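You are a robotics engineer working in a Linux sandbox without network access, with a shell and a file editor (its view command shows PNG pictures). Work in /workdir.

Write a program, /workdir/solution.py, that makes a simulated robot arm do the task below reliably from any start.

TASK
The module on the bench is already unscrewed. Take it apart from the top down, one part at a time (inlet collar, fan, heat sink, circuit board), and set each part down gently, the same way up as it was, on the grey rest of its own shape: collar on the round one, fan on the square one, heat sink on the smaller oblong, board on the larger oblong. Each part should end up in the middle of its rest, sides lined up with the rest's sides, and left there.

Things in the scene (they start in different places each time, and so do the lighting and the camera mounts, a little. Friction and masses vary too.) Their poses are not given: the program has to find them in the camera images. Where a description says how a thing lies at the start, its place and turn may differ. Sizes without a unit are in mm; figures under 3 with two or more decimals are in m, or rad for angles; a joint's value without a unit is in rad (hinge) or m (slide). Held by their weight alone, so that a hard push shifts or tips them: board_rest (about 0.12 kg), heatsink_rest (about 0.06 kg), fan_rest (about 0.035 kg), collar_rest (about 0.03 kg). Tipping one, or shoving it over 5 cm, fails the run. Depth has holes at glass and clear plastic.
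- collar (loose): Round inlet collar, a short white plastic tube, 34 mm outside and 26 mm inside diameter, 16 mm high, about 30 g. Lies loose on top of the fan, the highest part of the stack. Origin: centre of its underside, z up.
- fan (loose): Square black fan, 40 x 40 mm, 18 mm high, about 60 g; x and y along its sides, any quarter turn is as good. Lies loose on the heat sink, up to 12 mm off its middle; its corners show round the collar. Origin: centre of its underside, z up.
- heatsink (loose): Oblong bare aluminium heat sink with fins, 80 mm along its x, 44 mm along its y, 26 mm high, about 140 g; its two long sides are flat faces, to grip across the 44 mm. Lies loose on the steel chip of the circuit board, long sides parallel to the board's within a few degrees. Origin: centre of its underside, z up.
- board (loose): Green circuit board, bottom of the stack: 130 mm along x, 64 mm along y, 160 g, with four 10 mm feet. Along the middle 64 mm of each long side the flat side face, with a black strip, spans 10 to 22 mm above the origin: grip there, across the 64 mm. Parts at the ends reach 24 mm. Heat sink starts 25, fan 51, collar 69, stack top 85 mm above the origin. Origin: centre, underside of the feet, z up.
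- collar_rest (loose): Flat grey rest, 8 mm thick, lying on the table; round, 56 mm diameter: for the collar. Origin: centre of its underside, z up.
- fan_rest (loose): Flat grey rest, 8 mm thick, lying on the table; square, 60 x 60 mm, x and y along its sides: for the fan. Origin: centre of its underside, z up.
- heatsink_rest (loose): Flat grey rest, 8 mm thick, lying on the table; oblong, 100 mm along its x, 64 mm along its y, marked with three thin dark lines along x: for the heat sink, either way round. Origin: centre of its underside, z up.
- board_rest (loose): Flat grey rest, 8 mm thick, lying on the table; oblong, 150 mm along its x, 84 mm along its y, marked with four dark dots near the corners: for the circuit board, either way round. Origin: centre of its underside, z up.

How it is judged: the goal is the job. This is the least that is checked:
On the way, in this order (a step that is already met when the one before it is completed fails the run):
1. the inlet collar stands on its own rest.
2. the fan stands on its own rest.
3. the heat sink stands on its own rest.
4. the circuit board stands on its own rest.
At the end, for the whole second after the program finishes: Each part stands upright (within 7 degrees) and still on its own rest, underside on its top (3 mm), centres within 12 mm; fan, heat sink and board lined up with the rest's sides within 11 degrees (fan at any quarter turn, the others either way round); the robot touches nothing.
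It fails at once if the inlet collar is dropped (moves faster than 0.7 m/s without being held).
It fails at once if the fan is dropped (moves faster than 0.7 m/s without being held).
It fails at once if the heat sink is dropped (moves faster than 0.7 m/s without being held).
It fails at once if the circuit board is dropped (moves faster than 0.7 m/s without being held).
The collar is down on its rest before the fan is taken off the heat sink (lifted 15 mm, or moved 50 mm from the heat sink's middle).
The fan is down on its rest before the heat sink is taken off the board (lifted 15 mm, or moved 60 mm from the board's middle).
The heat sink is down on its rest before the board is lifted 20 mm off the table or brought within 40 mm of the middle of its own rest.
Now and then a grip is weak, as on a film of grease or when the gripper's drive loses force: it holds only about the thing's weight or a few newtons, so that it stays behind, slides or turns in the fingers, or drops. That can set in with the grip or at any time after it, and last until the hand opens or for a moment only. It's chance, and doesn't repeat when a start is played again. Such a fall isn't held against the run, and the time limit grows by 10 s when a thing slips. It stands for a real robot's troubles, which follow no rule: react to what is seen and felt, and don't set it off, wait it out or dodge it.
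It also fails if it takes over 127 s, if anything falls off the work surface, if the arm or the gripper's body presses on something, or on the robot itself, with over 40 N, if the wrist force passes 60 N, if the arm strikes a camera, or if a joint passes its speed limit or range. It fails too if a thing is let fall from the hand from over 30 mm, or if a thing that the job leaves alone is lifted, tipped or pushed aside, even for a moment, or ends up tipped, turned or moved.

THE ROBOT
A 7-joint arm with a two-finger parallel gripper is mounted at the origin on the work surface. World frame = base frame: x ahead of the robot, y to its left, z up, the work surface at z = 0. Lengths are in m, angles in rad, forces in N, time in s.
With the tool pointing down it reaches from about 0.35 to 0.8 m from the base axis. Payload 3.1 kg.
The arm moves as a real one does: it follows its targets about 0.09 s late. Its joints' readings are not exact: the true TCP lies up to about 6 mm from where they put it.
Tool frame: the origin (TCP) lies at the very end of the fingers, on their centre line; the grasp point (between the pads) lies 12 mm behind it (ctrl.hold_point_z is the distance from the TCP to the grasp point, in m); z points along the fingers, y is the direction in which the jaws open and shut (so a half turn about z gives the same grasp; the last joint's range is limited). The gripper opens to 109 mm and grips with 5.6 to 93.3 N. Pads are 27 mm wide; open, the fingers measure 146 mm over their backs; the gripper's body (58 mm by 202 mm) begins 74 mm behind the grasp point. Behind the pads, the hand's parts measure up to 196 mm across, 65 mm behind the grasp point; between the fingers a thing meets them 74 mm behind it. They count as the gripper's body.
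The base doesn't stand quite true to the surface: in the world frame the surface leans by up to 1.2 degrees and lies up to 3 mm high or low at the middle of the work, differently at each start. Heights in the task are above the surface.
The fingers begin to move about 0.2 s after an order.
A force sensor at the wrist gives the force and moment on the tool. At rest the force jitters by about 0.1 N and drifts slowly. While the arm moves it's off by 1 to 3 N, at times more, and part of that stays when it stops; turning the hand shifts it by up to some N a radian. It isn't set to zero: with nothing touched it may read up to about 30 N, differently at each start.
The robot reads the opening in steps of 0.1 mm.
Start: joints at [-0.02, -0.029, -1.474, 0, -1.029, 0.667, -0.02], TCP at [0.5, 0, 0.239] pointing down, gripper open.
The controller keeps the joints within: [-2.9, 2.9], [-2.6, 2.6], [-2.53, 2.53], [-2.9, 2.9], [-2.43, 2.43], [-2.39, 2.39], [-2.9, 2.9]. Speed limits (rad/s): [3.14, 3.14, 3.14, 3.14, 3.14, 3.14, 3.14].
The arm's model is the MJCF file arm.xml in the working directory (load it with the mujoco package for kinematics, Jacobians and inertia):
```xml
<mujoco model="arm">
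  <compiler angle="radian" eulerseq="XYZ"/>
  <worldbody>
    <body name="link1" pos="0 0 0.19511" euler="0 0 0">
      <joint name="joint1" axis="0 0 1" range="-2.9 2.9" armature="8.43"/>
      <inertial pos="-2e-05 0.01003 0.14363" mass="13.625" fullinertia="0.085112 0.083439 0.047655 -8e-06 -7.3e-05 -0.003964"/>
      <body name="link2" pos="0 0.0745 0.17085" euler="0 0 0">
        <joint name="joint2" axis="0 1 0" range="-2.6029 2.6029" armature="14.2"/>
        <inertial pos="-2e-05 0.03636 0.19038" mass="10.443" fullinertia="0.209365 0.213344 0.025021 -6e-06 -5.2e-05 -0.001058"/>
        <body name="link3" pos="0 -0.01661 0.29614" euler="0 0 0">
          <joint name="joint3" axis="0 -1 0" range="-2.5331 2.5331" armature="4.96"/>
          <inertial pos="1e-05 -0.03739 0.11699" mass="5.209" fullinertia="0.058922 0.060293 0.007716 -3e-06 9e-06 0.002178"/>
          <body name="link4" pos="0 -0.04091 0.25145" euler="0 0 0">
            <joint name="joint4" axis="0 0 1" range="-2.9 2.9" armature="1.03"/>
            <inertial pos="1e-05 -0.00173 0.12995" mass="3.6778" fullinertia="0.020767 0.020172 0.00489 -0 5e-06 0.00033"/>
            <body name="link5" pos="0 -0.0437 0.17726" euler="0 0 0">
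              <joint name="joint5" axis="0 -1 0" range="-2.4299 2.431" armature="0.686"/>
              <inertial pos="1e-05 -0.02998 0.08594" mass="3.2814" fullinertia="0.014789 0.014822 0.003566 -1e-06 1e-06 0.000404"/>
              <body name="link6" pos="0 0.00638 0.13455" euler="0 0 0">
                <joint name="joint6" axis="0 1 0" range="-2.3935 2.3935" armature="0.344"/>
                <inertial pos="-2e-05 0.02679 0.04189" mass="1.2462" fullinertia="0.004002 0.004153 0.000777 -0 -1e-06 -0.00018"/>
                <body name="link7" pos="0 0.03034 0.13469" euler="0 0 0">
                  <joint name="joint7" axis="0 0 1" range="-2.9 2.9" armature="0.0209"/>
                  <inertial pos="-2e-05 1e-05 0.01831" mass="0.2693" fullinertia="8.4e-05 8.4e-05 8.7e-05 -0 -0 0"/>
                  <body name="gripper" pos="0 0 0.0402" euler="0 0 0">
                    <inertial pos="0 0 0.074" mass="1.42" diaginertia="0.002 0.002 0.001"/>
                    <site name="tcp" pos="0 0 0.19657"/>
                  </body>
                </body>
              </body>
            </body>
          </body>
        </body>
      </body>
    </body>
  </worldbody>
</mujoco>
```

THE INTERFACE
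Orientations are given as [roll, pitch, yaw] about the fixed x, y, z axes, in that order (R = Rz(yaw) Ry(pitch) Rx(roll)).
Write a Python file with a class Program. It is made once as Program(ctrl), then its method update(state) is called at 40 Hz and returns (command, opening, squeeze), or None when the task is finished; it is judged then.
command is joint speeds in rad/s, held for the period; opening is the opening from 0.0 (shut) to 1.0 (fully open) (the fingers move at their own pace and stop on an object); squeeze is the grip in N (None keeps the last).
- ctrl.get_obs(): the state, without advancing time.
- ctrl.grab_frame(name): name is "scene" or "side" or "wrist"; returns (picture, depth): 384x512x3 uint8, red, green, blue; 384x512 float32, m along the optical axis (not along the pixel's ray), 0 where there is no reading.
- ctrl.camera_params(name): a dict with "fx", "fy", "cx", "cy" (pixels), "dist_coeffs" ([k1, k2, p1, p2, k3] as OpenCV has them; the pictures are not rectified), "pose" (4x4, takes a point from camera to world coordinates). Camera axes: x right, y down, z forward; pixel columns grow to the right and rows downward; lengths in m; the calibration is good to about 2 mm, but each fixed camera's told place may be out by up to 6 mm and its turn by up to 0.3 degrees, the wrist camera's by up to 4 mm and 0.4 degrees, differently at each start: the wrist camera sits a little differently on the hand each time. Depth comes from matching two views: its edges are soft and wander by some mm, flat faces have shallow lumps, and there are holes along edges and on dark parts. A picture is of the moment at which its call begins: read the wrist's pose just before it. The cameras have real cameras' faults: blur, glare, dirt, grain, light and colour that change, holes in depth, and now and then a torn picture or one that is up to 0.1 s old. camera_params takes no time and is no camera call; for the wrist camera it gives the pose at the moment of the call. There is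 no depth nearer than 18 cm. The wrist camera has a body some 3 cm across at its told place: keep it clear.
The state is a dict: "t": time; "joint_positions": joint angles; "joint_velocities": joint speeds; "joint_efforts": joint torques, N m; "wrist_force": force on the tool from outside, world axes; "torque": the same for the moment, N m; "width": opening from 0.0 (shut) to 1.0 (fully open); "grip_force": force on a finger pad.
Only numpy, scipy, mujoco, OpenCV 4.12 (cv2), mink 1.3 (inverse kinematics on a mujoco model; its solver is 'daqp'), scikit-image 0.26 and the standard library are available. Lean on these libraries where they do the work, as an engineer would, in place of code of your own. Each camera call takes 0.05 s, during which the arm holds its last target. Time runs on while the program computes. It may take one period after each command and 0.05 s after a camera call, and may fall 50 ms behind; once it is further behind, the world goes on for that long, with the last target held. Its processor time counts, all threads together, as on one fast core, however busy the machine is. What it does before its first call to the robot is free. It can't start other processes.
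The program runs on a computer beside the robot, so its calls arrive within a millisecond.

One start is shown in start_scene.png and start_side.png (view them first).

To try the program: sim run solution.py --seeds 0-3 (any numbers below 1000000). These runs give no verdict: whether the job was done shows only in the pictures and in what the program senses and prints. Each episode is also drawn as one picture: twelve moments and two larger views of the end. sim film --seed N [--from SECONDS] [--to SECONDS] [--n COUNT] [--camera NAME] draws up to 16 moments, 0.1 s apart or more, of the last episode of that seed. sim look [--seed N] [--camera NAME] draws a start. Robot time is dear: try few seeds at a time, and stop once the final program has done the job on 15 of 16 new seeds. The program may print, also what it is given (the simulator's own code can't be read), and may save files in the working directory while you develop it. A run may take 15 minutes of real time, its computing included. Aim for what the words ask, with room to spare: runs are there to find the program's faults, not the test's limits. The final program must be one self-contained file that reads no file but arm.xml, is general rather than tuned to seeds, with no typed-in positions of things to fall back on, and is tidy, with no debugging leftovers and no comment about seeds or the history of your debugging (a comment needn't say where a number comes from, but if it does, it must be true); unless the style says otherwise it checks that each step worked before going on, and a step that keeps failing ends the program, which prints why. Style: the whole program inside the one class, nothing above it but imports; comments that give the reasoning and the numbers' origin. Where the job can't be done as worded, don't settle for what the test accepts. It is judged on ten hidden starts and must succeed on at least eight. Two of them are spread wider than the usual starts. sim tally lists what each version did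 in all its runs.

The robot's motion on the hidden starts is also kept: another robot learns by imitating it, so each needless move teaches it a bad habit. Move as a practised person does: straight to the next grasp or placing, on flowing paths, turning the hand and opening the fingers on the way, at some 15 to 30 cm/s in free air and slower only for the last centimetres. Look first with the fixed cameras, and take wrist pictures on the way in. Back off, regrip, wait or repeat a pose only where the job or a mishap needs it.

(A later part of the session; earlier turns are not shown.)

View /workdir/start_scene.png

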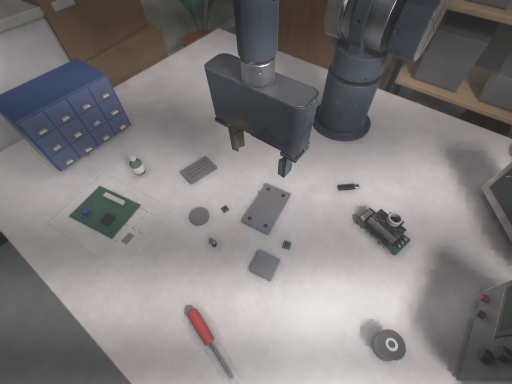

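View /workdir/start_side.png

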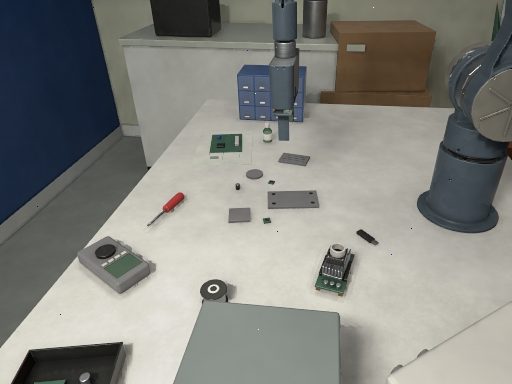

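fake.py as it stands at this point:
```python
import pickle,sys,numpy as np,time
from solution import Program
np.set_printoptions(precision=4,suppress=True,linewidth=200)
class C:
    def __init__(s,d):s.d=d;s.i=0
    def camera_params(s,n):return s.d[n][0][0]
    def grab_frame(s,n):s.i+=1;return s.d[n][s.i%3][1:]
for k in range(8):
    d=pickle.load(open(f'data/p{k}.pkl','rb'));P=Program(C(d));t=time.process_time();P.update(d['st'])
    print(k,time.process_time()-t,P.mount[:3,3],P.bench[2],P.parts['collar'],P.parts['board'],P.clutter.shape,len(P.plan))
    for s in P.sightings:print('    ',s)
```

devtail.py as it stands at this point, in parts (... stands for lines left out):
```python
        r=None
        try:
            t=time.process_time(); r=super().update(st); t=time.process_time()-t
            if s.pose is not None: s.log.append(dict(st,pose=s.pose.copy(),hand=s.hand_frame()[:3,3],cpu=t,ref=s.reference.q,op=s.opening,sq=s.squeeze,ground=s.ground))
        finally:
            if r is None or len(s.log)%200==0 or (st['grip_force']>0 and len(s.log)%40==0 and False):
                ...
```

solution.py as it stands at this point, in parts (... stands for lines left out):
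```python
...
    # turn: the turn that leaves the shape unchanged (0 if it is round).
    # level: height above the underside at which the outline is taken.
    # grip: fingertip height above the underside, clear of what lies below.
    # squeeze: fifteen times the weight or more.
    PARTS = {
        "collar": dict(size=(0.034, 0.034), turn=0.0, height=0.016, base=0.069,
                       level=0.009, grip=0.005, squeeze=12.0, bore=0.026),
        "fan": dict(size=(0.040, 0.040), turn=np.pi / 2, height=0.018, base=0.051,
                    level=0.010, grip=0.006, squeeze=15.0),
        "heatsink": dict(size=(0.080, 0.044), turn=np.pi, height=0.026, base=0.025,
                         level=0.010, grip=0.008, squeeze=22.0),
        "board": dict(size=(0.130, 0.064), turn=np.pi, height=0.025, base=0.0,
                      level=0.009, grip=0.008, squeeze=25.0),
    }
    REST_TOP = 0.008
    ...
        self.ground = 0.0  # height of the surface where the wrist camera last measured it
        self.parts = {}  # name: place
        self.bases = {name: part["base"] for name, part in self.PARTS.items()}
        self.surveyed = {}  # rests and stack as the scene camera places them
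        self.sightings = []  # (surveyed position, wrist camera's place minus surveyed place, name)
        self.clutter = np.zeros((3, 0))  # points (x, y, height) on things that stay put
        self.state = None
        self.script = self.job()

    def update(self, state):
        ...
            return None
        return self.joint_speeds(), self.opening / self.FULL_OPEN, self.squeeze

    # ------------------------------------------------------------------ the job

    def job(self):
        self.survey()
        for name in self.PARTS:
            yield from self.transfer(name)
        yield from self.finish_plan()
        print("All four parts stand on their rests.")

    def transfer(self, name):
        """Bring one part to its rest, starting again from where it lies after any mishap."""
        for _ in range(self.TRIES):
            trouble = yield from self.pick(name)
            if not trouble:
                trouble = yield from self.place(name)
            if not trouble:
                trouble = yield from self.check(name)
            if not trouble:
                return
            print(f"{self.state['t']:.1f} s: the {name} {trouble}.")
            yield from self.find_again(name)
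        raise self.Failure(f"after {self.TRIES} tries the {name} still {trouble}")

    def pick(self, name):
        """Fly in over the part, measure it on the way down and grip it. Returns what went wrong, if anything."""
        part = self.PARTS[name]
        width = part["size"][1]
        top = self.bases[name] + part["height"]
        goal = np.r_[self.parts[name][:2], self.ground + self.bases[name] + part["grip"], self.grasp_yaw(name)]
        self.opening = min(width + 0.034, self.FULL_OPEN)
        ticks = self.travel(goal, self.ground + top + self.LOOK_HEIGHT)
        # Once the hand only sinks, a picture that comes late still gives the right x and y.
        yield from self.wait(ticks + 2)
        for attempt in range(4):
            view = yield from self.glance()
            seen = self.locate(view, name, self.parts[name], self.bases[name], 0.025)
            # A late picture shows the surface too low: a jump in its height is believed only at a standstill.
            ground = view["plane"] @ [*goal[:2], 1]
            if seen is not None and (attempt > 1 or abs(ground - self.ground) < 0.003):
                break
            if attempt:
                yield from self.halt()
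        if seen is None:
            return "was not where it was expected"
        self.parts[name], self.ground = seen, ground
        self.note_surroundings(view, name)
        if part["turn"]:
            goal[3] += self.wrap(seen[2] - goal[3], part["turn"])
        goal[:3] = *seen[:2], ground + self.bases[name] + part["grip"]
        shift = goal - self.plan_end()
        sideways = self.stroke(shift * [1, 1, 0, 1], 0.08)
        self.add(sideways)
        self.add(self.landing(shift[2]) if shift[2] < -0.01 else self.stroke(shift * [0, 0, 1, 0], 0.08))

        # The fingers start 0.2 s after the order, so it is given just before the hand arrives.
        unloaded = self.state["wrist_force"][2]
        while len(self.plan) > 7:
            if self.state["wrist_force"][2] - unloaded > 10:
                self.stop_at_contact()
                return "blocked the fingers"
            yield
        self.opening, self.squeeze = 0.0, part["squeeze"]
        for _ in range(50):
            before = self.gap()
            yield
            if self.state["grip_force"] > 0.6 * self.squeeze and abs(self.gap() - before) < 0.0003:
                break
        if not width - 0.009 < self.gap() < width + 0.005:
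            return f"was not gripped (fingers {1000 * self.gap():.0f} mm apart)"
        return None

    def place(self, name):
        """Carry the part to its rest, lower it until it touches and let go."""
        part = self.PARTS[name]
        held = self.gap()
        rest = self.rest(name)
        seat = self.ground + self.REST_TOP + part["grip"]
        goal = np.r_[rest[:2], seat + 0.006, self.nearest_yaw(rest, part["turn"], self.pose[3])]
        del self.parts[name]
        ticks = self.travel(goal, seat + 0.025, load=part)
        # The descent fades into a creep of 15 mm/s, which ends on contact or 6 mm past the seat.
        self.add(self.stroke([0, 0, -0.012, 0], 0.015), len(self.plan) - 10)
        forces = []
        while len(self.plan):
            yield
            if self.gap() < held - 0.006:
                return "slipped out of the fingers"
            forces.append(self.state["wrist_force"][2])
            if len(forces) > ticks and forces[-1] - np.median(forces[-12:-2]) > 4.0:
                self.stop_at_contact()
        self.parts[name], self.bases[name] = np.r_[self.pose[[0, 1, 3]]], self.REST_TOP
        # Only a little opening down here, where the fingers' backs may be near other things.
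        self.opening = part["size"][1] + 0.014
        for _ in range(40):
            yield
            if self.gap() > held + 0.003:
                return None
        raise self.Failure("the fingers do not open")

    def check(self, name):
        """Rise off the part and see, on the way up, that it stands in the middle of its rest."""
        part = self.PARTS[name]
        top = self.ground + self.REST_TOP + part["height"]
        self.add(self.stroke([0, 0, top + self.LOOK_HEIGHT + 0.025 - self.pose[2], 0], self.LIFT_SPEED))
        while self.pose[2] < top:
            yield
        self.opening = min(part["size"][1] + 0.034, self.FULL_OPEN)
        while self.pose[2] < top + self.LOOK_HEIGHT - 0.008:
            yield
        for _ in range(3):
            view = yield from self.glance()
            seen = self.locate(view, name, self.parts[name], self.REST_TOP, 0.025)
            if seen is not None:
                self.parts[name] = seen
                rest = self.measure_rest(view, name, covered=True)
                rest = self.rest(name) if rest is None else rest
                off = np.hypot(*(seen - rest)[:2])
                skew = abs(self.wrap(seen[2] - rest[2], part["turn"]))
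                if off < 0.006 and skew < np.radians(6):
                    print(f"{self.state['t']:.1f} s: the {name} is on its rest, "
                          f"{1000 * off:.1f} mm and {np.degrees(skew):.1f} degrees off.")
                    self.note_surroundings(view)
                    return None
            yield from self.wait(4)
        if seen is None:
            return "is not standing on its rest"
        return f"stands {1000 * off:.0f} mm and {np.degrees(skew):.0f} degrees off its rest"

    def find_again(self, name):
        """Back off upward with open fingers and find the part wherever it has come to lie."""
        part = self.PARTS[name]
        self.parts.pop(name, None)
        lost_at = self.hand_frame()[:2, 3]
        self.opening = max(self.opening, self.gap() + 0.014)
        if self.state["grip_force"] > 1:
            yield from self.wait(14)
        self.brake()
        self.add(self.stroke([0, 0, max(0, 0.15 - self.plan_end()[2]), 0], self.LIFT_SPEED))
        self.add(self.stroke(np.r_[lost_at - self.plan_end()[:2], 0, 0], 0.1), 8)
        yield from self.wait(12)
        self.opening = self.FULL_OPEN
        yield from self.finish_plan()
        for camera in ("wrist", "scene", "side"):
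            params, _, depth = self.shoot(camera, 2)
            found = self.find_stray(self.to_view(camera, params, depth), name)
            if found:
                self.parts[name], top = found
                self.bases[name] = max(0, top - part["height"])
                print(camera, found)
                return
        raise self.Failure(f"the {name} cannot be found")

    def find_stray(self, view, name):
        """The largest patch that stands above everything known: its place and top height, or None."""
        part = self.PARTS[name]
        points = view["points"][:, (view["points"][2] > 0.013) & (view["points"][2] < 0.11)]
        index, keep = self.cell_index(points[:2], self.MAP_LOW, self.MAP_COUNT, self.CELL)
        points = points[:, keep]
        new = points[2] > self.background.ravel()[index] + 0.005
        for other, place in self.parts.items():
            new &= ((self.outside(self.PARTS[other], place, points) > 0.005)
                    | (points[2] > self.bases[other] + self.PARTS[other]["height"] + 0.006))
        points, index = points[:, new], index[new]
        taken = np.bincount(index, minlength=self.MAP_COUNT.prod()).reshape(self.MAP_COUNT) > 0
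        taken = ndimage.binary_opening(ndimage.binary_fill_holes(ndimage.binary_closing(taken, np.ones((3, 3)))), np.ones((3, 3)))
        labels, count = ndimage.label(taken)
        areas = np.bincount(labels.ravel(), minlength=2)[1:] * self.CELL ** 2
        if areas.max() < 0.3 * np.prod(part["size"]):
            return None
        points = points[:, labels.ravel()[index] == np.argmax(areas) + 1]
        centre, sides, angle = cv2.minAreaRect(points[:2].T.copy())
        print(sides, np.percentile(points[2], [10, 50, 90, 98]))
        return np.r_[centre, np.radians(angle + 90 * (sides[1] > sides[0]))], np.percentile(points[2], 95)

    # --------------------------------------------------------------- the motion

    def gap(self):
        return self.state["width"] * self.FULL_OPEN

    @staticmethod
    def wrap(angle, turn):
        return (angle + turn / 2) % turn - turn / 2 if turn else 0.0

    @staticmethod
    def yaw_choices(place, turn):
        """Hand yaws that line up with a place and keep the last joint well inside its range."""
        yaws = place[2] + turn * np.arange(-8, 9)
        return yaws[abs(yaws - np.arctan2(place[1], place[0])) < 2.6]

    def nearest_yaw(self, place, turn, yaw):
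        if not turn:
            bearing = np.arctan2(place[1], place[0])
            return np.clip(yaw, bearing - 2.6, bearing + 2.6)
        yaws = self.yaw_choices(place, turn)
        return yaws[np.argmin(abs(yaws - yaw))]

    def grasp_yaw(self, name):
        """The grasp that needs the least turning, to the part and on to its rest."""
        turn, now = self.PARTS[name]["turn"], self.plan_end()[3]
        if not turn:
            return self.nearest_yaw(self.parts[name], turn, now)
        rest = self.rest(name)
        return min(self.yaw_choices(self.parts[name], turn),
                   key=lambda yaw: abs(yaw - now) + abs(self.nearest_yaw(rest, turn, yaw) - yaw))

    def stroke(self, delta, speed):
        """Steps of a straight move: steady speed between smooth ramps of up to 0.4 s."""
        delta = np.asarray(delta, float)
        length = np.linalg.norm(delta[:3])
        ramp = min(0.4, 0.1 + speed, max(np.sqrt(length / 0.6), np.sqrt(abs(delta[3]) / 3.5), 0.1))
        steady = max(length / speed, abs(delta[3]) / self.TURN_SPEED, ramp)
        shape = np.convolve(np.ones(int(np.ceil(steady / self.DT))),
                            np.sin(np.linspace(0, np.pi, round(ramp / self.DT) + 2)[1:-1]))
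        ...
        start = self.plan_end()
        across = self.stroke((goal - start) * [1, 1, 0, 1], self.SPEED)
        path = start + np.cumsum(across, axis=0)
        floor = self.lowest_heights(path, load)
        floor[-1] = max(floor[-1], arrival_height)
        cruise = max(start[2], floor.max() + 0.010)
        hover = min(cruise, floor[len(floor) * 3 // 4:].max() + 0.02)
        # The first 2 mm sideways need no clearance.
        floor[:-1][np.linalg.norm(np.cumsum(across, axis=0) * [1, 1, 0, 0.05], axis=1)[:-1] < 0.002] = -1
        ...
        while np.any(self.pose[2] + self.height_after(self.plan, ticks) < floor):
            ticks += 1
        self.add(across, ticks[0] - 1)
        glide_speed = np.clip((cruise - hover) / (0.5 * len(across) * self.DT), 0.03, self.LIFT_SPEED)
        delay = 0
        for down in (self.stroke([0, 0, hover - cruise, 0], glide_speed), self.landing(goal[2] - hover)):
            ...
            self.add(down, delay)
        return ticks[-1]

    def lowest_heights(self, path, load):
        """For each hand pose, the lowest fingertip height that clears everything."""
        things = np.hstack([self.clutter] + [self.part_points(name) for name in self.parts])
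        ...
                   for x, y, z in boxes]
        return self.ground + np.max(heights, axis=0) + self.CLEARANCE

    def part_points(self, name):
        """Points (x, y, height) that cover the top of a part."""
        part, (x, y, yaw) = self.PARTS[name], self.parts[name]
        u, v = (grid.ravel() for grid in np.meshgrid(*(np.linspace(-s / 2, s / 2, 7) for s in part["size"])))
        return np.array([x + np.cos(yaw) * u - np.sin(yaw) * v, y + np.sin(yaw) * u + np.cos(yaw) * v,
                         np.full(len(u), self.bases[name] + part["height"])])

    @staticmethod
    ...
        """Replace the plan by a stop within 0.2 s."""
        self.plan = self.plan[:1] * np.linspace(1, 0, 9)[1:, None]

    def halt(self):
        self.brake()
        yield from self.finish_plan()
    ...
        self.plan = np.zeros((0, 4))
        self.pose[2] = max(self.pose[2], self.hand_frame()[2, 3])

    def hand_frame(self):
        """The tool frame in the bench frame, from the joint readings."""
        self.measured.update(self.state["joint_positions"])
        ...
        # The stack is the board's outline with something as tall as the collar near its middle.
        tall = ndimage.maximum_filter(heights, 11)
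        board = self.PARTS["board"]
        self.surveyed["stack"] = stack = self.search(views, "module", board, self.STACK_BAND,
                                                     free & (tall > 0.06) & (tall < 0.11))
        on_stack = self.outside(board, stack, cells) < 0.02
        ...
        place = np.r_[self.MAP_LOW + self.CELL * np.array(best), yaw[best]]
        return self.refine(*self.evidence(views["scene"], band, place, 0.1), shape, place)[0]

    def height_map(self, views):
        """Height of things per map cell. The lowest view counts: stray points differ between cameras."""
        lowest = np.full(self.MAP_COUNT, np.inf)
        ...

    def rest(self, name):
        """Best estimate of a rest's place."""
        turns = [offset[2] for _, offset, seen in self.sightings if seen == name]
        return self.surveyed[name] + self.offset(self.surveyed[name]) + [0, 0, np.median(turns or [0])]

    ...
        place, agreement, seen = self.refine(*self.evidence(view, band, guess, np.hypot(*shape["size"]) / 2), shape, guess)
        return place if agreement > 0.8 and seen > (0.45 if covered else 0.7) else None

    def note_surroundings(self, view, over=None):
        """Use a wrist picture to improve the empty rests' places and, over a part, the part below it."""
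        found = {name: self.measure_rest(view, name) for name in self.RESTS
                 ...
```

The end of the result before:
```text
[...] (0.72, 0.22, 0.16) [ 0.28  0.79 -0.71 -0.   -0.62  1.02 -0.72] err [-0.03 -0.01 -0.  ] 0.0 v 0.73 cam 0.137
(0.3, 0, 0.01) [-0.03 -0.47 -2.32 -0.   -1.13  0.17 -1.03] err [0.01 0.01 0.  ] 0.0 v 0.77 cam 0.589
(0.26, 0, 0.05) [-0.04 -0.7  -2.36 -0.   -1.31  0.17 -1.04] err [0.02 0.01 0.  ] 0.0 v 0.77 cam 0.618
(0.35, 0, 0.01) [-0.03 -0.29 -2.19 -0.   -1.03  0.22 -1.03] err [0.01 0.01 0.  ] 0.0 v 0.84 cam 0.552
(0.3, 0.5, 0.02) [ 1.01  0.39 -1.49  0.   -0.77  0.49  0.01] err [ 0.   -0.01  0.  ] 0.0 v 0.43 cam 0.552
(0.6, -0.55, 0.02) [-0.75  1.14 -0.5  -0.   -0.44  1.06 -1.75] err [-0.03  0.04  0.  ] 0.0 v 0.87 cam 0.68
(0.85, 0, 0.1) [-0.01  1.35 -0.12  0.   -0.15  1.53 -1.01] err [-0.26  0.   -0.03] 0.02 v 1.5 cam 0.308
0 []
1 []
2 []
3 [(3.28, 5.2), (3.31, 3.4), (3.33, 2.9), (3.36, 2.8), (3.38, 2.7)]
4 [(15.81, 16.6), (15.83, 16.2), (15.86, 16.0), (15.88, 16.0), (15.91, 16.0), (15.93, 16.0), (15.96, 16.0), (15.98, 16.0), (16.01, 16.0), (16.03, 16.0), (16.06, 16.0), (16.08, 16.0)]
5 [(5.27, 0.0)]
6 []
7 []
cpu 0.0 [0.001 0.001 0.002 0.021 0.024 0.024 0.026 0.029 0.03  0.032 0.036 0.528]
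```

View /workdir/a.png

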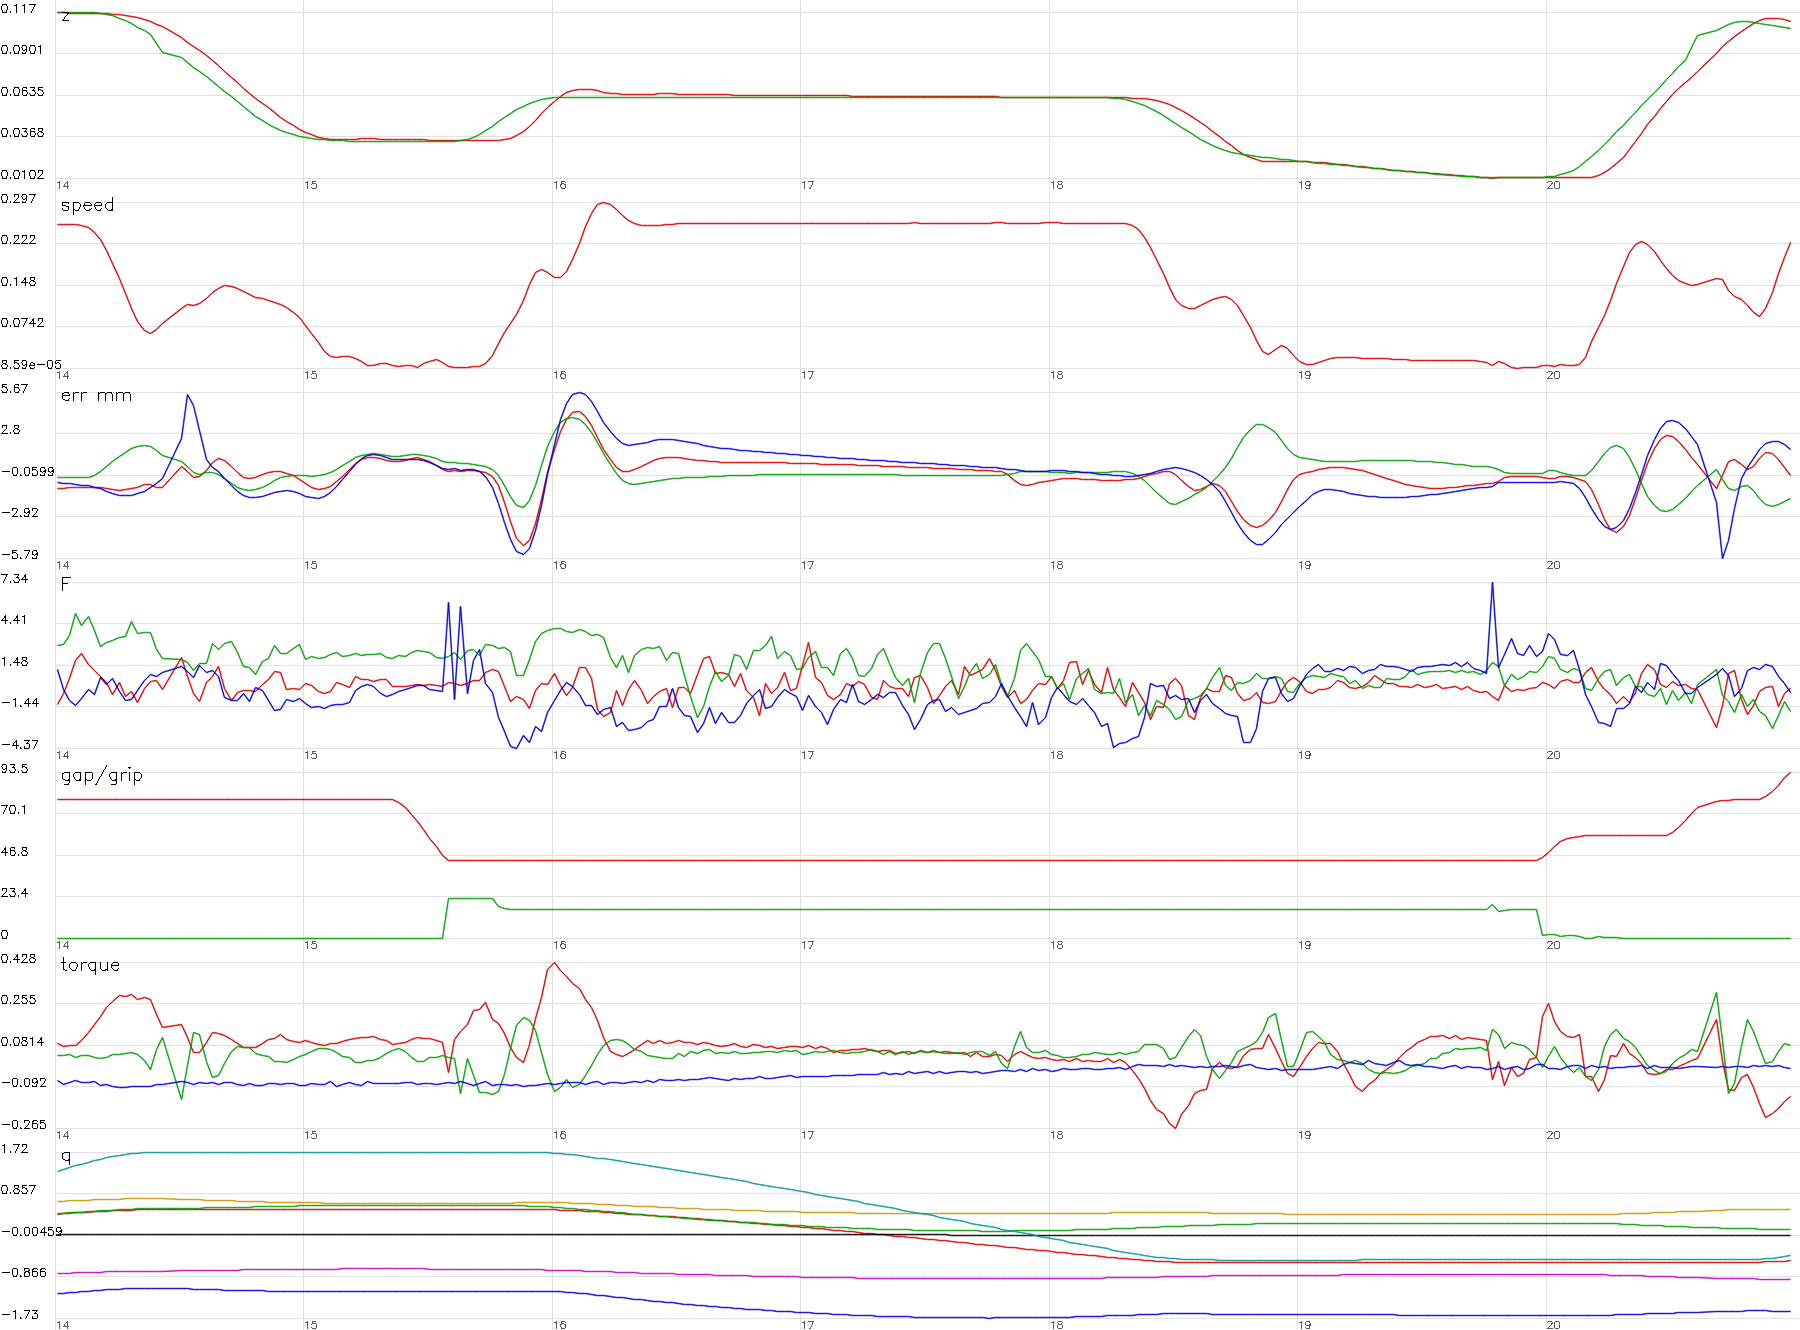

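```bash
cd /workdir; cat > ed.py <<'E'
s=open('solution.py').read()
def rep(a,b):
    global s
    assert s.count(a)==1,(s.count(a),a)
    s=s.replace(a,b)
def between(a,b,new):
    global s
    assert s.count(a)==1 and s.count(b)==1,(a,b)
    s=s[:s.index(a)]+new+s[s.index(b):]

between("    # ------------------------------------------------------------------ the job","    # --------------------------------------------------------------- the motion",'''    # ------------------------------------------------------------------ the job

    def job(self):
        self.survey()
        for name in self.PARTS:
            yield from self.transfer(name)
            while self.knocked:
                yield from self.inspect(self.knocked.pop())
        yield from self.finish_plan()
        print("All four parts stand on their rests.")

    def transfer(self, name):
        """Bring one part to its rest, starting again from where it lies after any mishap."""
        for _ in range(self.TRIES):
            trouble = yield from self.pick(name)
            if not trouble:
                trouble = yield from self.place(name)
            if not trouble:
                trouble = yield from self.leave(name)
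            if not trouble:
                return
            print(f"{self.state['t']:.1f} s: the {name} {trouble}.")
            if (yield from self.find_again(name)):
                return
        raise self.Failure(f"gave up on the {name} after {self.TRIES} tries; in the last it {trouble}")

    def pick(self, name):
        """Fly in over the part, measure it on the way down and grip it.

        Like the other steps, it returns what went wrong, or None.
        """
        part = self.PARTS[name]
        width = part["size"][1]
        # 17 mm to spare on each side, which also keeps the fingers out of the picture.
        self.opening = width + 0.034
        goal = self.choose_grasp(name)
        ticks = self.travel(goal, self.ground + self.top(name) + self.LOOK_HEIGHT)
        # Once the hand only sinks, even a picture that comes late gives the right x and y.
        yield from self.wait(ticks + 2)
        for attempt in range(4):
            view = yield from self.glance()
            seen = self.locate(view, name, self.parts[name], self.bases[name])
            if seen is None and name in self.moved:
                seen, _ = self.find_stray(view, name, goal, 0.025)
            # A late picture shows the surface too low: a jump in its height is believed only at a standstill.
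            ground = view["plane"] @ [*goal[:2], 1]
            if seen is not None and (attempt > 1 or abs(ground - self.ground) < 0.0025):
                break
            if attempt:
                self.brake()
                yield from self.finish_plan()
        if seen is None:
            return "was not where it was expected"
        self.parts[name], self.ground = seen, ground
        self.note_stack(view, name)
        self.note_rests(view)

        goal[:3] = *seen[:2], ground + self.bases[name] + part["grip"]
        goal[3] += self.wrap(seen[2] - goal[3], part["turn"])
        shift = goal - self.plan_end()
        self.add(self.stroke(shift * [1, 1, 0, 1], 0.08))
        self.add(self.landing(shift[2]) if shift[2] < -0.01 else self.stroke(shift * [0, 0, 1, 0], 0.08))
        if self.obstruction(goal, self.opening, name) > 0:
            self.opening = width + 0.012
        # The fingers need 0.4 s to reach the part, so the order goes out just before the hand arrives.
        if (yield from self.follow(until=11, push=10.0)):
            return "could not be reached, as the fingers met something"
        self.opening, self.squeeze = 0.0, part["squeeze"]
        steady = 0
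        for _ in range(50):
            before = self.gap()
            yield
            steady = steady + 1 if self.state["grip_force"] > 1 and abs(self.gap() - before) < 0.0003 else 0
            if steady > 1 and not len(self.plan):
                break
        self.moved.add(name)
        if self.grip_weak() or abs(self.gap() - width) > 0.006:
            return f"was not gripped ({1000 * self.gap():.0f} mm, {self.state['grip_force']:.0f} N)"
        return None

    def place(self, name):
        """Carry the part to its rest, lower it until it touches and let go."""
        part, held, source = self.PARTS[name], self.gap(), self.pose.copy()
        del self.parts[name]
        rest = self.rest(name)
        seat = self.ground + self.REST_TOP + part["grip"]
        yaw, _ = self.choose_placing(name, self.pose[3])
        ticks = self.travel(np.r_[rest[:2], seat + 0.006, yaw], seat + 0.025, load=part)
        # The descent fades into a creep that ends on contact, or 4 mm past the seat: short of the fingertips touching.
        self.add(self.stroke([0, 0, -0.010, 0], 0.015), len(self.plan) - 10)

        weak = 0
        for _ in range(ticks):
            yield
            weak = weak + 1 if self.grip_weak() else 0
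            if self.gap() < held - 0.006:
                return "slipped out of the fingers"
            # A grip that fades at lift-off is cheap to redo; further on, the rest is the best place to make for.
            if weak > 1 and np.hypot(*(self.pose - source)[:2]) < 0.015:
                self.brake()
                self.add(self.stroke((source - self.plan_end()) * [1, 1, 0, 1], 0.1), 4)
                self.add(self.landing(source[2] - self.plan_end()[2]), 10)
                yield from self.follow(push=6.0, held=held)
                return "was put back, as the grip went weak"

        touched = yield from self.follow(push=4.0, held=held)
        if touched and self.pose[2] > seat + 0.004:
            # Early contact: it has slid or turned in the fingers. The lightest grip lets it settle flat.
            self.squeeze = 5.6
            yield from self.wait(9)
            self.add(self.stroke([0, 0, seat + 0.001 - self.pose[2], 0], 0.025))
            yield from self.follow(push=15.0, held=held)
        if self.gap() < held - 0.006:
            return "slipped out of the fingers"
        self.parts[name], self.bases[name] = self.pose[[0, 1, 3]], self.REST_TOP
        yield from self.release(name)
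        return None

    def release(self, name):
        """Open only a little: down here the fingers' backs may be near other things."""
        width = max(self.gap(), self.PARTS[name]["size"][1])
        self.opening = min(width + 0.014, self.FULL_OPEN)
        for _ in range(40):
            yield
            if self.gap() > min(width + 0.002, self.opening - 0.002):
                return
        raise self.Failure("the fingers do not open")

    def leave(self, name):
        """Rise off the part and see, on the way up, that it stands in the middle of its rest."""
        top = self.ground + self.top(name)
        self.add(self.stroke([0, 0, top + self.LOOK_HEIGHT + 0.025 - self.pose[2], 0], self.LIFT_SPEED))
        while self.pose[2] < top:
            yield
        self.opening = self.PARTS[name]["size"][1] + 0.034
        while self.pose[2] < top + self.LOOK_HEIGHT - 0.008:
            yield
        for _ in range(2):
            trouble = self.judge((yield from self.glance()), name)
            if not trouble:
                break
            yield from self.finish_plan()
        return trouble

    def judge(self, view, name):
        """Compare part and rest within one picture, where errors of the camera's pose cancel."""
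        seen = self.locate(view, name, self.parts[name], self.REST_TOP)
        if seen is None:
            return "is not standing on its rest"
        self.parts[name], self.bases[name] = seen, self.REST_TOP
        rest = self.measure_rest(view, name, covered=True)
        if rest is not None:
            self.rests[name] = rest
        rest = self.rest(name)
        off = np.hypot(*(seen - rest)[:2])
        skew = np.degrees(abs(self.wrap(seen[2] - rest[2], self.PARTS[name]["turn"])))
        error = f"{1000 * off:.1f} mm and {skew:.1f} degrees off"
        # About half of what the task allows.
        if off > 0.006 or skew > 6:
            return f"stands {error}"
        print(f"{self.state['t']:.1f} s: the {name} is on its rest, {error}.")
        self.note_rests(view)
        return None

    def find_again(self, name):
        """Back off upward and find the part wherever it lies. Returns whether that is squarely on its rest."""
        part = self.PARTS[name]
        self.parts.pop(name, None)
        self.moved.add(name)
        lost_at = self.hand_frame()[:2, 3]
        self.brake()
        if self.state["grip_force"] > 1 and self.gap() > 0.01:
            yield from self.release(name)
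        self.opening = max(self.opening, part["size"][1] + 0.014)
        rise = max(0, self.SEARCH_HEIGHT - self.plan_end()[2])
        self.add(self.stroke([0, 0, rise, 0], self.LIFT_SPEED), len(self.plan) // 2)
        self.add(self.stroke(np.r_[lost_at - self.plan_end()[:2], 0, 0], 0.1), len(self.plan) // 2)
        yield from self.wait(len(self.plan) // 4)
        self.opening = part["size"][1] + 0.044
        yield from self.finish_plan()

        # The fixed cameras see further, should it have rolled; a second round finds it if it was still moving.
        for camera in ("wrist", "scene", "side") * 2:
            params, _, depth = self.shoot(camera, 2)
            view = self.to_view(camera, params, depth)
            place, top = self.find_stray(view, name, lost_at, 0.6)
            if place is not None:
                break
            yield from self.wait(4)
        else:
            raise self.Failure(f"the {name} is nowhere to be seen lying flat")
        if not 0.28 < np.hypot(*place[:2]) < 0.83:
            raise self.Failure(f"the {name} lies out of reach")
        self.parts[name], self.bases[name] = place, max(0.0, top - part["height"])
        outline = self.part_points(name)
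        self.knocked |= {other for other in self.parts if other in self.moved and other != name
                         and self.outside(self.PARTS[other], self.parts[other], outline).min() < 0.03}
        return (camera == "wrist" and np.hypot(*(place - self.rest(name))[:2]) < 0.012
                and abs(self.bases[name] - self.REST_TOP) < 0.003 and not self.judge(view, name))

    def inspect(self, name):
        """Look at a finished part that a falling one may have hit, and set it right if need be."""
        place = self.parts[name]
        self.opening = self.PARTS[name]["size"][1] + 0.034
        yaw = min(self.yaw_choices(place, self.PARTS[name]["turn"]), key=lambda yaw: abs(yaw - self.plan_end()[3]))
        self.travel(np.r_[place[:2], self.SEARCH_HEIGHT, yaw], self.SEARCH_HEIGHT - 0.02)
        yield from self.finish_plan()
        if not (yield from self.find_again(name)):
            yield from self.transfer(name)

''')

between("    @staticmethod\n    def yaw_choices","    def stroke(",'''    def grip_weak(self):
        return self.state["grip_force"] < 0.85 * self.squeeze

    def top(self, name):
        return self.bases[name] + self.PARTS[name]["height"]

    @staticmethod
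    def yaw_choices(place, turn, current=0.0):
        """Hand yaws that line up with a place and keep the last joint 0.3 rad inside its range."""
        yaws = place[2] + turn * np.arange(-8, 9) if turn else current + np.radians(20) * np.arange(-9, 10)
        return yaws[abs(yaws - np.arctan2(place[1], place[0])) < 2.6]

    def choose_placing(self, name, current):
        """The yaw over the rest that needs least turning and leaves the hand room, and its cost."""
        part, rest = self.PARTS[name], self.rest(name)
        yaws = self.yaw_choices(rest, part["turn"], current)
        z = self.ground + self.REST_TOP + part["grip"]
        costs = [abs(yaw - current) + self.CROWDING * self.obstruction(np.r_[rest[:2], z, yaw], part["size"][1] + 0.014, name)
                 for yaw in yaws]
        return yaws[np.argmin(costs)], min(costs)

    def choose_grasp(self, name):
        """The grasp pose that needs least turning, to the part and on to its rest, and leaves the hand room."""
        part, place, current = self.PARTS[name], self.parts[name], self.plan_end()[3]
        poses = [np.r_[place[:2], self.ground + self.bases[name] + part["grip"], yaw]
                 for yaw in self.yaw_choices(place, part["turn"], current)]
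        return min(poses, key=lambda pose: abs(pose[3] - current)
                   + (self.choose_placing(name, pose[3])[1] if part["turn"] else 0)
                   + self.CROWDING * self.obstruction(pose, part["size"][1] + 0.016, name))

''')
between("    def lowest_heights(","    def part_points(",'''    def lowest_heights(self, path, opening, margin, load=None, ignore=None):
        """For each hand pose, the fingertip height at which hand or load would touch something within a margin."""
        things = np.hstack([self.clutter] + [self.part_points(name) for name in self.parts if name != ignore])
        things = things[:, np.all((things[:2].T > path[:, :2].min(0) - 0.13)
                                  & (things[:2].T < path[:, :2].max(0) + 0.13), axis=1)]
        # Half length, half width and height over the fingertips of the fingers, the body and the load.
        boxes = [(0.014, opening / 2 + 0.019, 0.0), (0.029, 0.101, 0.076)]
        if load:
            boxes.append((load["size"][0] / 2, load["size"][1] / 2, -load["grip"]))
        dx, dy = things[0] - path[:, :1], things[1] - path[:, 1:2]
        cos, sin = np.cos(path[:, 3:]), np.sin(path[:, 3:])
        along, across = abs(cos * dx + sin * dy), abs(cos * dy - sin * dx)
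        heights = [np.max(things[2] * ((along < x + margin) & (across < y + margin)), axis=1, initial=self.REST_TOP) - z
                   for x, y, z in boxes]
        return self.ground + np.max(heights, axis=0)

    def obstruction(self, pose, opening, name):
        """How deep the hand, at work on a part, would dip into other things; a rest's thickness doesn't count."""
        floor = self.lowest_heights(pose[None], opening, 0.002, ignore=name)[0]
        return max(0.0, floor - max(pose[2], self.ground + self.REST_TOP + 0.001))

''')
rep("floor = self.lowest_heights(path, load)","floor = self.lowest_heights(path, max(self.opening, self.gap()), 0.015, load) + self.CLEARANCE")
rep("np.full(len(u), self.bases[name] + part[\"height\"])","np.full(len(u), self.top(name))")
between("    def halt(self):","    def hand_frame(",'''    def follow(self, push, until=0, held=0.0):
        """Run the plan down to its last few periods. Returns True if an upward push (N) stopped it first.

        The force is compared with its recent past, as its zero shifts when the arm moves.
        The run also ends if fingers that were a distance apart close on nothing.
        """
        forces = [self.state["wrist_force"][2]] * 3
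        while len(self.plan) > until and self.gap() > held - 0.006:
            yield
            forces.append(self.state["wrist_force"][2])
            if forces[-1] - np.median(forces[-16:-2]) > push or forces[-1] - forces[0] > push + 5:
                # Take back what the target has run ahead of the hand.
                self.plan = np.zeros((0, 4))
                self.pose[2] = max(self.pose[2], self.hand_frame()[2, 3])
                return True
        return False

''')
rep("cruise = max(start[2], floor.max() + 0.010)","cruise = max(start[2], goal[2], floor.max() + 0.010)")
rep("hover = min(cruise, floor[len(floor) * 3 // 4:].max() + 0.02)","hover = np.clip(floor[len(floor) * 3 // 4:].max() + (0.014 if load else 0.022), goal[2], cruise)")
rep("glide_speed = np.clip((cruise - hover) / (0.5 * len(across) * self.DT), 0.03, self.LIFT_SPEED)","glide_speed = np.clip((cruise - hover) / (0.5 * len(across) * self.DT), 0.08 if load else 0.03, self.LIFT_SPEED)")

between("        self.surveyed[\"stack\"] = stack = self.search(","    def height_map(",'''        found = {"module": self.search(views, "module", board, self.STACK_BAND, free & (tall > 0.06) & (tall < 0.11))}
        on_stack = self.outside(board, found["module"][0], cells) < 0.02
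        free &= ~on_stack
        for name, shape in self.RESTS.items():
            found[name] = self.search(views, f"{name} rest", shape, self.REST_BAND, free)
            free &= self.outside(shape, found[name][0], cells) > 0.02
        # What the hand hides from the scene camera is taken from the side camera, less the offset between the two.
        offsets = [fits["scene"] - fits["side"] for _, fits in found.values() if len(fits) == 2]
        to_scene = np.median(offsets or [np.zeros(3)], axis=0) * [1, 1, 0]
        self.surveyed = {name: fits.get("scene", fits["side"] + to_scene if "side" in fits else rough)
                         for name, (rough, fits) in found.items()}

        self.background = ndimage.maximum_filter(heights * ~on_stack, 3)
        standing = (heights > 0.014) & ~on_stack
        standing[::2], standing[:, ::2] = False, False
        self.clutter = np.vstack([cells[:, standing], heights[standing]])

        self.note_rests(views["wrist"])
        stack = self.surveyed["module"]
        offset = self.offset(stack)
        self.parts = {name: stack + offset for name in self.PARTS}
        # The fan, and the collar on it, may sit off the middle.
        collar = self.locate(views["scene"], "collar", stack, self.bases["collar"])
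        if collar is not None:
            self.parts["collar"][:2] = self.parts["fan"][:2] = (collar + offset)[:2]

    def search(self, views, label, shape, band, allowed):
        """Find an outline anywhere on the bench, the better camera overruling the poorer.

        Returns its rough place and the exact one for each fixed camera that sees enough of it.
        """
        chart = np.zeros(self.MAP_COUNT, np.float32)
        for camera in ("side", "wrist", "scene"):
            charts = views[camera].setdefault("charts", {})
            if band not in charts:
                charts[band] = self.chart(*self.evidence(views[camera], band), self.MAP_LOW, self.MAP_COUNT, self.CELL)
            values, known = charts[band]
            chart[known] = values[known]
        score, yaw = self.match(chart, self.CELL, shape, np.arange(0, shape["turn"] + 1e-6, np.radians(7.5)))
        best = np.unravel_index(np.argmax(score * allowed), score.shape)
        # True finds score about 0.7.
        if (score * allowed)[best] < 0.4:
            raise self.Failure(f"the cameras do not show the {label}")
        rough, fits = np.r_[self.MAP_LOW + self.CELL * np.array(best), yaw[best]], {}
        for camera in ("scene", "side"):
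            place, agreement, seen = self.refine(*self.evidence(views[camera], band, rough, 0.1), shape, rough)
            if agreement > 0.4 and seen > 0.55:
                fits[camera] = place
        return rough, fits

''')
rep('''        turns = [offset[2]''','''        if name in self.rests:
            return self.rests[name]
        turns = [offset[2]''')
between("    def note_surroundings(","        part = self.PARTS[name]\n        band = (base",'''    def note_rests(self, view):
        """Record where a wrist picture shows the rests that are still empty."""
        for name in self.RESTS:
            place = None if name in self.moved and name in self.parts else self.measure_rest(view, name)
            if place is not None:
                self.sightings.append((self.surveyed[name][:2], place - self.surveyed[name], name))

    def note_stack(self, view, top):
        """Measure the parts that lie under the stack's top one."""
        if top in self.moved:
            return
        for name in self.PARTS:
            if name != top and name not in self.moved:
                place = self.locate(view, name, self.parts[name], self.bases[name], ceiling=self.STACK_BAND[1])
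                if place is not None:
                    self.parts[name] = place
                    if (top, name) == ("collar", "board"):
                        self.sightings.append((self.surveyed["module"][:2], place - self.surveyed["module"], "module"))

    def find_stray(self, view, name, near, reach):
        """The nearest patch of a part's size that stands above everything known: its place and top, or Nones.

        Unlike locate, this needs no height and copes with a part that leans on something.
        """
        size = self.PARTS[name]["size"]
        # Above the rests, below the fingers.
        ceiling = min(0.11, self.hand_frame()[2, 3] - 0.015)
        points = view["points"][:, (view["points"][2] > 0.012) & (view["points"][2] < ceiling)]
        index, keep = self.cell_index(points[:2], self.MAP_LOW, self.MAP_COUNT, self.CELL)
        points = points[:, keep]
        new = points[2] > self.background.ravel()[index] + 0.004
        for other, place in self.parts.items():
            if other != name:
                new &= (self.outside(self.PARTS[other], place, points) > 0.005) | (points[2] > self.top(other) + 0.006)
        points, index = points[:, new], index[new]
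        # Bridge fins, bores and holes in the depth, then drop specks.
        taken = np.bincount(index, minlength=self.MAP_COUNT.prod()).reshape(self.MAP_COUNT) > 0
        taken = ndimage.binary_fill_holes(ndimage.binary_closing(taken, np.ones((3, 3))))
        labels, count = ndimage.label(ndimage.binary_opening(taken, np.ones((3, 3))))
        best = None, None
        for label in range(1, count + 1):
            patch = points[:, labels.ravel()[index] == label]
            if patch.shape[1] < 30:
                continue
            centre, sides, angle = cv2.minAreaRect(patch[:2].T.copy())
            ratios = np.sort(sides)[::-1] / size
            distance = np.hypot(*(np.array(centre) - near[:2]))
            if distance < reach and ratios.min() > 0.7 and np.all((ratios - 1) * size < 0.02):
                reach = distance
                best = np.r_[centre, np.radians(angle + 90 * (sides[1] > sides[0]))], float(np.percentile(patch[2], 95))
        return best

    def locate(self, view, name, guess, base, reach=0.025, ceiling=None):
        """The place of an upright part whose underside is at a known height, within reach of a guess, or None."""
''')
rep("self.note_surroundings","XXX") if "self.note_surroundings" in s else None
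rep('''    TRIES = 5
''','''    SEARCH_HEIGHT = 0.14  # the same over the whole stack
    CROWDING = 500.0  # rad of turning worth 1 m of the hand dipping into a neighbour
    TRIES = 5
''')
rep('''        self.surveyed = {}  # rests''','''        self.moved = set()  # parts that are no longer as they lay at the start
        self.knocked = set()  # finished parts that a falling one may have hit
        self.rests = {}  # name: place, once measured from right above
        self.surveyed = {}  # rests''')
rep('''        self.state = None
''','''        self.background = None  # the same as a height map
        self.state = None
''')
rep("squeeze=12.0, bore","squeeze=10.0, bore");rep("squeeze=15.0","squeeze=12.0");rep("squeeze=22.0","squeeze=18.0");rep("squeeze=25.0","squeeze=20.0")
rep("    # squeeze: fifteen times the weight or more.","    # squeeze: over twelve times the weight, yet so light that a part slides before the wrist is overloaded.")
open('solution.py','w').write(s)

d=open('devtail.py').read()
d=d.replace("            if s.pose is not None","""            r=s.inject(st,r)
            if s.pose is not None""")
d+='''    ev=None
    def inject(s,st,r):
        if s.ev is None: s.ev=dict(INJECT);s.t0=None;s.n=0;s.cur=None
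        if r is None: return r
        if s.n>0:
            s.n-=1;return r[0],s.w,r[2]
        held=[n for n in s.PARTS if n not in s.parts]
        if held and st['grip_force']>3 and held[0] in s.ev:
            if s.cur!=held[0]: s.cur=held[0];s.t0=st['t']
            if st['t']-s.t0>=s.ev[held[0]][0]:
                s.n=s.ev.pop(held[0])[1];s.w=st['width']+.08;print('inject',held[0],round(st['t'],2))
        return r
'''
open('devtail.py','w').write(d)
E
python ed.py; cat > dev.sh <<'E'
(cat solution.py devtail.py; echo "INJECT={$2}") > dev.py; sim run dev.py --seeds $1 | grep -v drawn
E
OMP_NUM_THREADS=1 OPENBLAS_NUM_THREADS=1 python fake.py | grep -v '^  '; sh dev.sh 8-11 "'collar':(0.9,10),'fan':(0.8,10),'heatsink':(0.9,10),'board':(0.9,10)"
```

```text
0 0.528655504 [-0.0012 -0.0037  0.0015] [-0.0021  0.0138  0.9999  0.0051] [0.5681 0.1955 1.3814] [0.5666 0.1818 1.3814] (3, 1476) 81
1 0.505957405 [-0.     -0.0014  0.0021] [ 0.0215  0.0035  0.9998 -0.0111] [ 0.4136 -0.1827  1.5574] [ 0.4136 -0.1827  1.5574] (3, 1574) 81
2 0.498117221 [-0.      0.0001 -0.002 ] [-0.0125 -0.0029  0.9999  0.0109] [0.576  0.3284 1.944 ] [0.5708 0.3372 1.944 ] (3, 1424) 102
3 0.4987976220000001 [ 0.0028 -0.0034  0.0003] [-0.016  -0.0009  0.9999  0.0097] [0.461  0.0862 1.5979] [0.4591 0.0869 1.5979] (3, 1530) 64
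4 0.4860473970000001 [-0.0008 -0.004  -0.0006] [ 0.0067  0.0144  0.9999 -0.0017] [0.5104 0.2275 2.6986] [0.5068 0.2245 2.6986] (3, 1498) 84
5 0.48138229499999996 [ 0.0008 -0.0017  0.0016] [0.0088 0.015  0.9998 0.0003] [ 0.5452 -0.0114  0.2237] [ 0.5443 -0.0099  0.2237] (3, 1528) 57
6 0.46885734999999995 [-0.0012 -0.0022  0.0036] [-0.0112  0.0028  0.9999  0.0098] [ 0.5609 -0.0748  2.6748] [ 0.5698 -0.0799  2.6748] (3, 1447) 65
7 0.47675908300000014 [-0.0008  0.0018 -0.0004] [0.0007 0.0161 0.9999 0.0018] [ 0.6475 -0.1244  1.2275] [ 0.6487 -0.1299  1.2275] (3, 1493) 80
seed 8: stopped at 42.39 s: the program stopped with an error, or used up its computing time (42.39 s, 0.42 s of it while the program computed)
  peaks (forces smoothed over 0.04 s; joint_speed as a share of its limit): {'wrist_N': 22.65, 'joint_speed': 0.27}
  printed:
    Traceback (most recent call last):
      File "/workdir/dev.py", line 856, in update
        t=time.process_time(); r=super().update(st); t=time.process_time()-t
                                 ~~~~~~~~~~~~~~^^^^
      File "/workdir/dev.py", line 104, in update
        next(self.script)
        ~~~~^^^^^^^^^^^^^
      File "/workdir/dev.py", line 117, in job
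        yield from self.transfer(name)
      File "/workdir/dev.py", line 134, in transfer
        if (yield from self.find_again(name)):
            ^^^^^^^^^^^^^^^^^^^^^^^^^^^^^^^^
      File "/workdir/dev.py", line 282, in find_again
        self.brake()
        ~~~~~~~~~~^^
      File "/workdir/dev.py", line 457, in brake
        self.plan = self.plan[:1] * np.linspace(1, 0, 9)[1:, None]
                    ~~~~~~~~~~~~~~^~~~~~~~~~~~~~~~~~~~~~~~~~~~~~~~
    ValueError: operands could not be broadcast together with shapes (0,4) (8,1) 
    /workdir/logs/008.pkl
    inject collar 4.07
    4.7 s: the collar slipped out of the fingers.
    10.9 s: the collar is on its rest, 3.4 mm and 0.0 degrees off.
    inject fan 14.89
    15.5 s: the fan slipped out of the fingers.
    20.8 s: the fan is on its rest, 2.5 mm and 2.0 degrees off.
    inject heatsink 24.24
    24.8 s: the heatsink slipped out of the fingers.
    30.2 s: the heatsink is on its rest, 2.6 mm and 0.0 degrees off.
    33.1 s: the board slipped out of the fingers.
    inject board 35.57
    36.2 s: the board was put back, as the grip went weak.
    42.4 s: the board stands 6.8 mm and 12.6 degrees off.
seed 9: stopped at 12.67 s: the program stopped with an error, or used up its computing time (12.67 s, 0.39 s of it while the program computed)
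  peaks (forces smoothed over 0.04 s; joint_speed as a share of its limit): {'wrist_N': 12.39, 'joint_speed': 0.35}
  printed:
    Traceback (most recent call last):
      File "/workdir/dev.py", line 856, in update
        t=time.process_time(); r=super().update(st); t=time.process_time()-t
                                 ~~~~~~~~~~~~~~^^^^
      File "/workdir/dev.py", line 104, in update
        next(self.script)
        ~~~~^^^^^^^^^^^^^
      File "/workdir/dev.py", line 117, in job
        yield from self.transfer(name)
      File "/workdir/dev.py", line 134, in transfer
        if (yield from self.find_again(name)):
            ^^^^^^^^^^^^^^^^^^^^^^^^^^^^^^^^
      File "/workdir/dev.py", line 282, in find_again
        self.brake()
        ~~~~~~~~~~^^
      File "/workdir/dev.py", line 457, in brake
        self.plan = self.plan[:1] * np.linspace(1, 0, 9)[1:, None]
                    ~~~~~~~~~~~~~~^~~~~~~~~~~~~~~~~~~~~~~~~~~~~~~~
    ValueError: operands could not be broadcast together with shapes (0,4) (8,1) 
    /workdir/logs/011.pkl
    inject collar 3.52
    5.4 s: the collar is on its rest, 4.1 mm and 0.0 degrees off.
    inject fan 8.17
    8.8 s: the fan slipped out of the fingers.
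    12.7 s: the fan was not gripped (0 mm, 0 N).
seed 10: stopped at 7.91 s: the program stopped with an error, or used up its computing time (7.91 s, 0.41 s of it while the program computed)
  peaks (forces smoothed over 0.04 s; joint_speed as a share of its limit): {'wrist_N': 3.32, 'joint_speed': 0.17}
  printed:
    Traceback (most recent call last):
      File "/workdir/dev.py", line 856, in update
        t=time.process_time(); r=super().update(st); t=time.process_time()-t
                                 ~~~~~~~~~~~~~~^^^^
      File "/workdir/dev.py", line 104, in update
        next(self.script)
        ~~~~^^^^^^^^^^^^^
      File "/workdir/dev.py", line 117, in job
        yield from self.transfer(name)
      File "/workdir/dev.py", line 134, in transfer
        if (yield from self.find_again(name)):
            ^^^^^^^^^^^^^^^^^^^^^^^^^^^^^^^^
      File "/workdir/dev.py", line 282, in find_again
        self.brake()
        ~~~~~~~~~~^^
      File "/workdir/dev.py", line 457, in brake
        self.plan = self.plan[:1] * np.linspace(1, 0, 9)[1:, None]
                    ~~~~~~~~~~~~~~^~~~~~~~~~~~~~~~~~~~~~~~~~~~~~~~
    ValueError: operands could not be broadcast together with shapes (0,4) (8,1) 
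    /workdir/logs/010.pkl
    inject collar 4.13
    4.7 s: the collar slipped out of the fingers.
    7.9 s: the collar was not gripped (16 mm, 10 N).
seed 11: stopped at 43.73 s: the program stopped with an error, or used up its computing time (43.73 s, 0.42 s of it while the program computed)
  peaks (forces smoothed over 0.04 s; joint_speed as a share of its limit): {'wrist_N': 10.52, 'joint_speed': 0.35}
  printed:
    Traceback (most recent call last):
      File "/workdir/dev.py", line 856, in update
        t=time.process_time(); r=super().update(st); t=time.process_time()-t
                                 ~~~~~~~~~~~~~~^^^^
      File "/workdir/dev.py", line 104, in update
        next(self.script)
        ~~~~^^^^^^^^^^^^^
      File "/workdir/dev.py", line 119, in job
        yield from self.inspect(self.knocked.pop())
      File "/workdir/dev.py", line 319, in inspect
        if not (yield from self.find_again(name)):
                ^^^^^^^^^^^^^^^^^^^^^^^^^^^^^^^^
      File "/workdir/dev.py", line 282, in find_again
        self.brake()
        ~~~~~~~~~~^^
      File "/workdir/dev.py", line 457, in brake
        self.plan = self.plan[:1] * np.linspace(1, 0, 9)[1:, None]
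                    ~~~~~~~~~~~~~~^~~~~~~~~~~~~~~~~~~~~~~~~~~~~~~~
    ValueError: operands could not be broadcast together with shapes (0,4) (8,1) 
    /workdir/logs/009.pkl
    inject collar 4.15
    4.8 s: the collar slipped out of the fingers.
    10.1 s: the collar is on its rest, 1.8 mm and 0.0 degrees off.
    inject fan 13.6
    14.2 s: the fan slipped out of the fingers.
    20.0 s: the fan is on its rest, 1.1 mm and 1.7 degrees off.
    inject heatsink 23.73
    24.3 s: the heatsink slipped out of the fingers.
    30.6 s: the heatsink is on its rest, 2.2 mm and 0.0 degrees off.
    inject board 34.9
    35.5 s: the board slipped out of the fingers.
    42.0 s: the board is on its rest, 1.5 mm and 0.5 degrees off.
4 run
```

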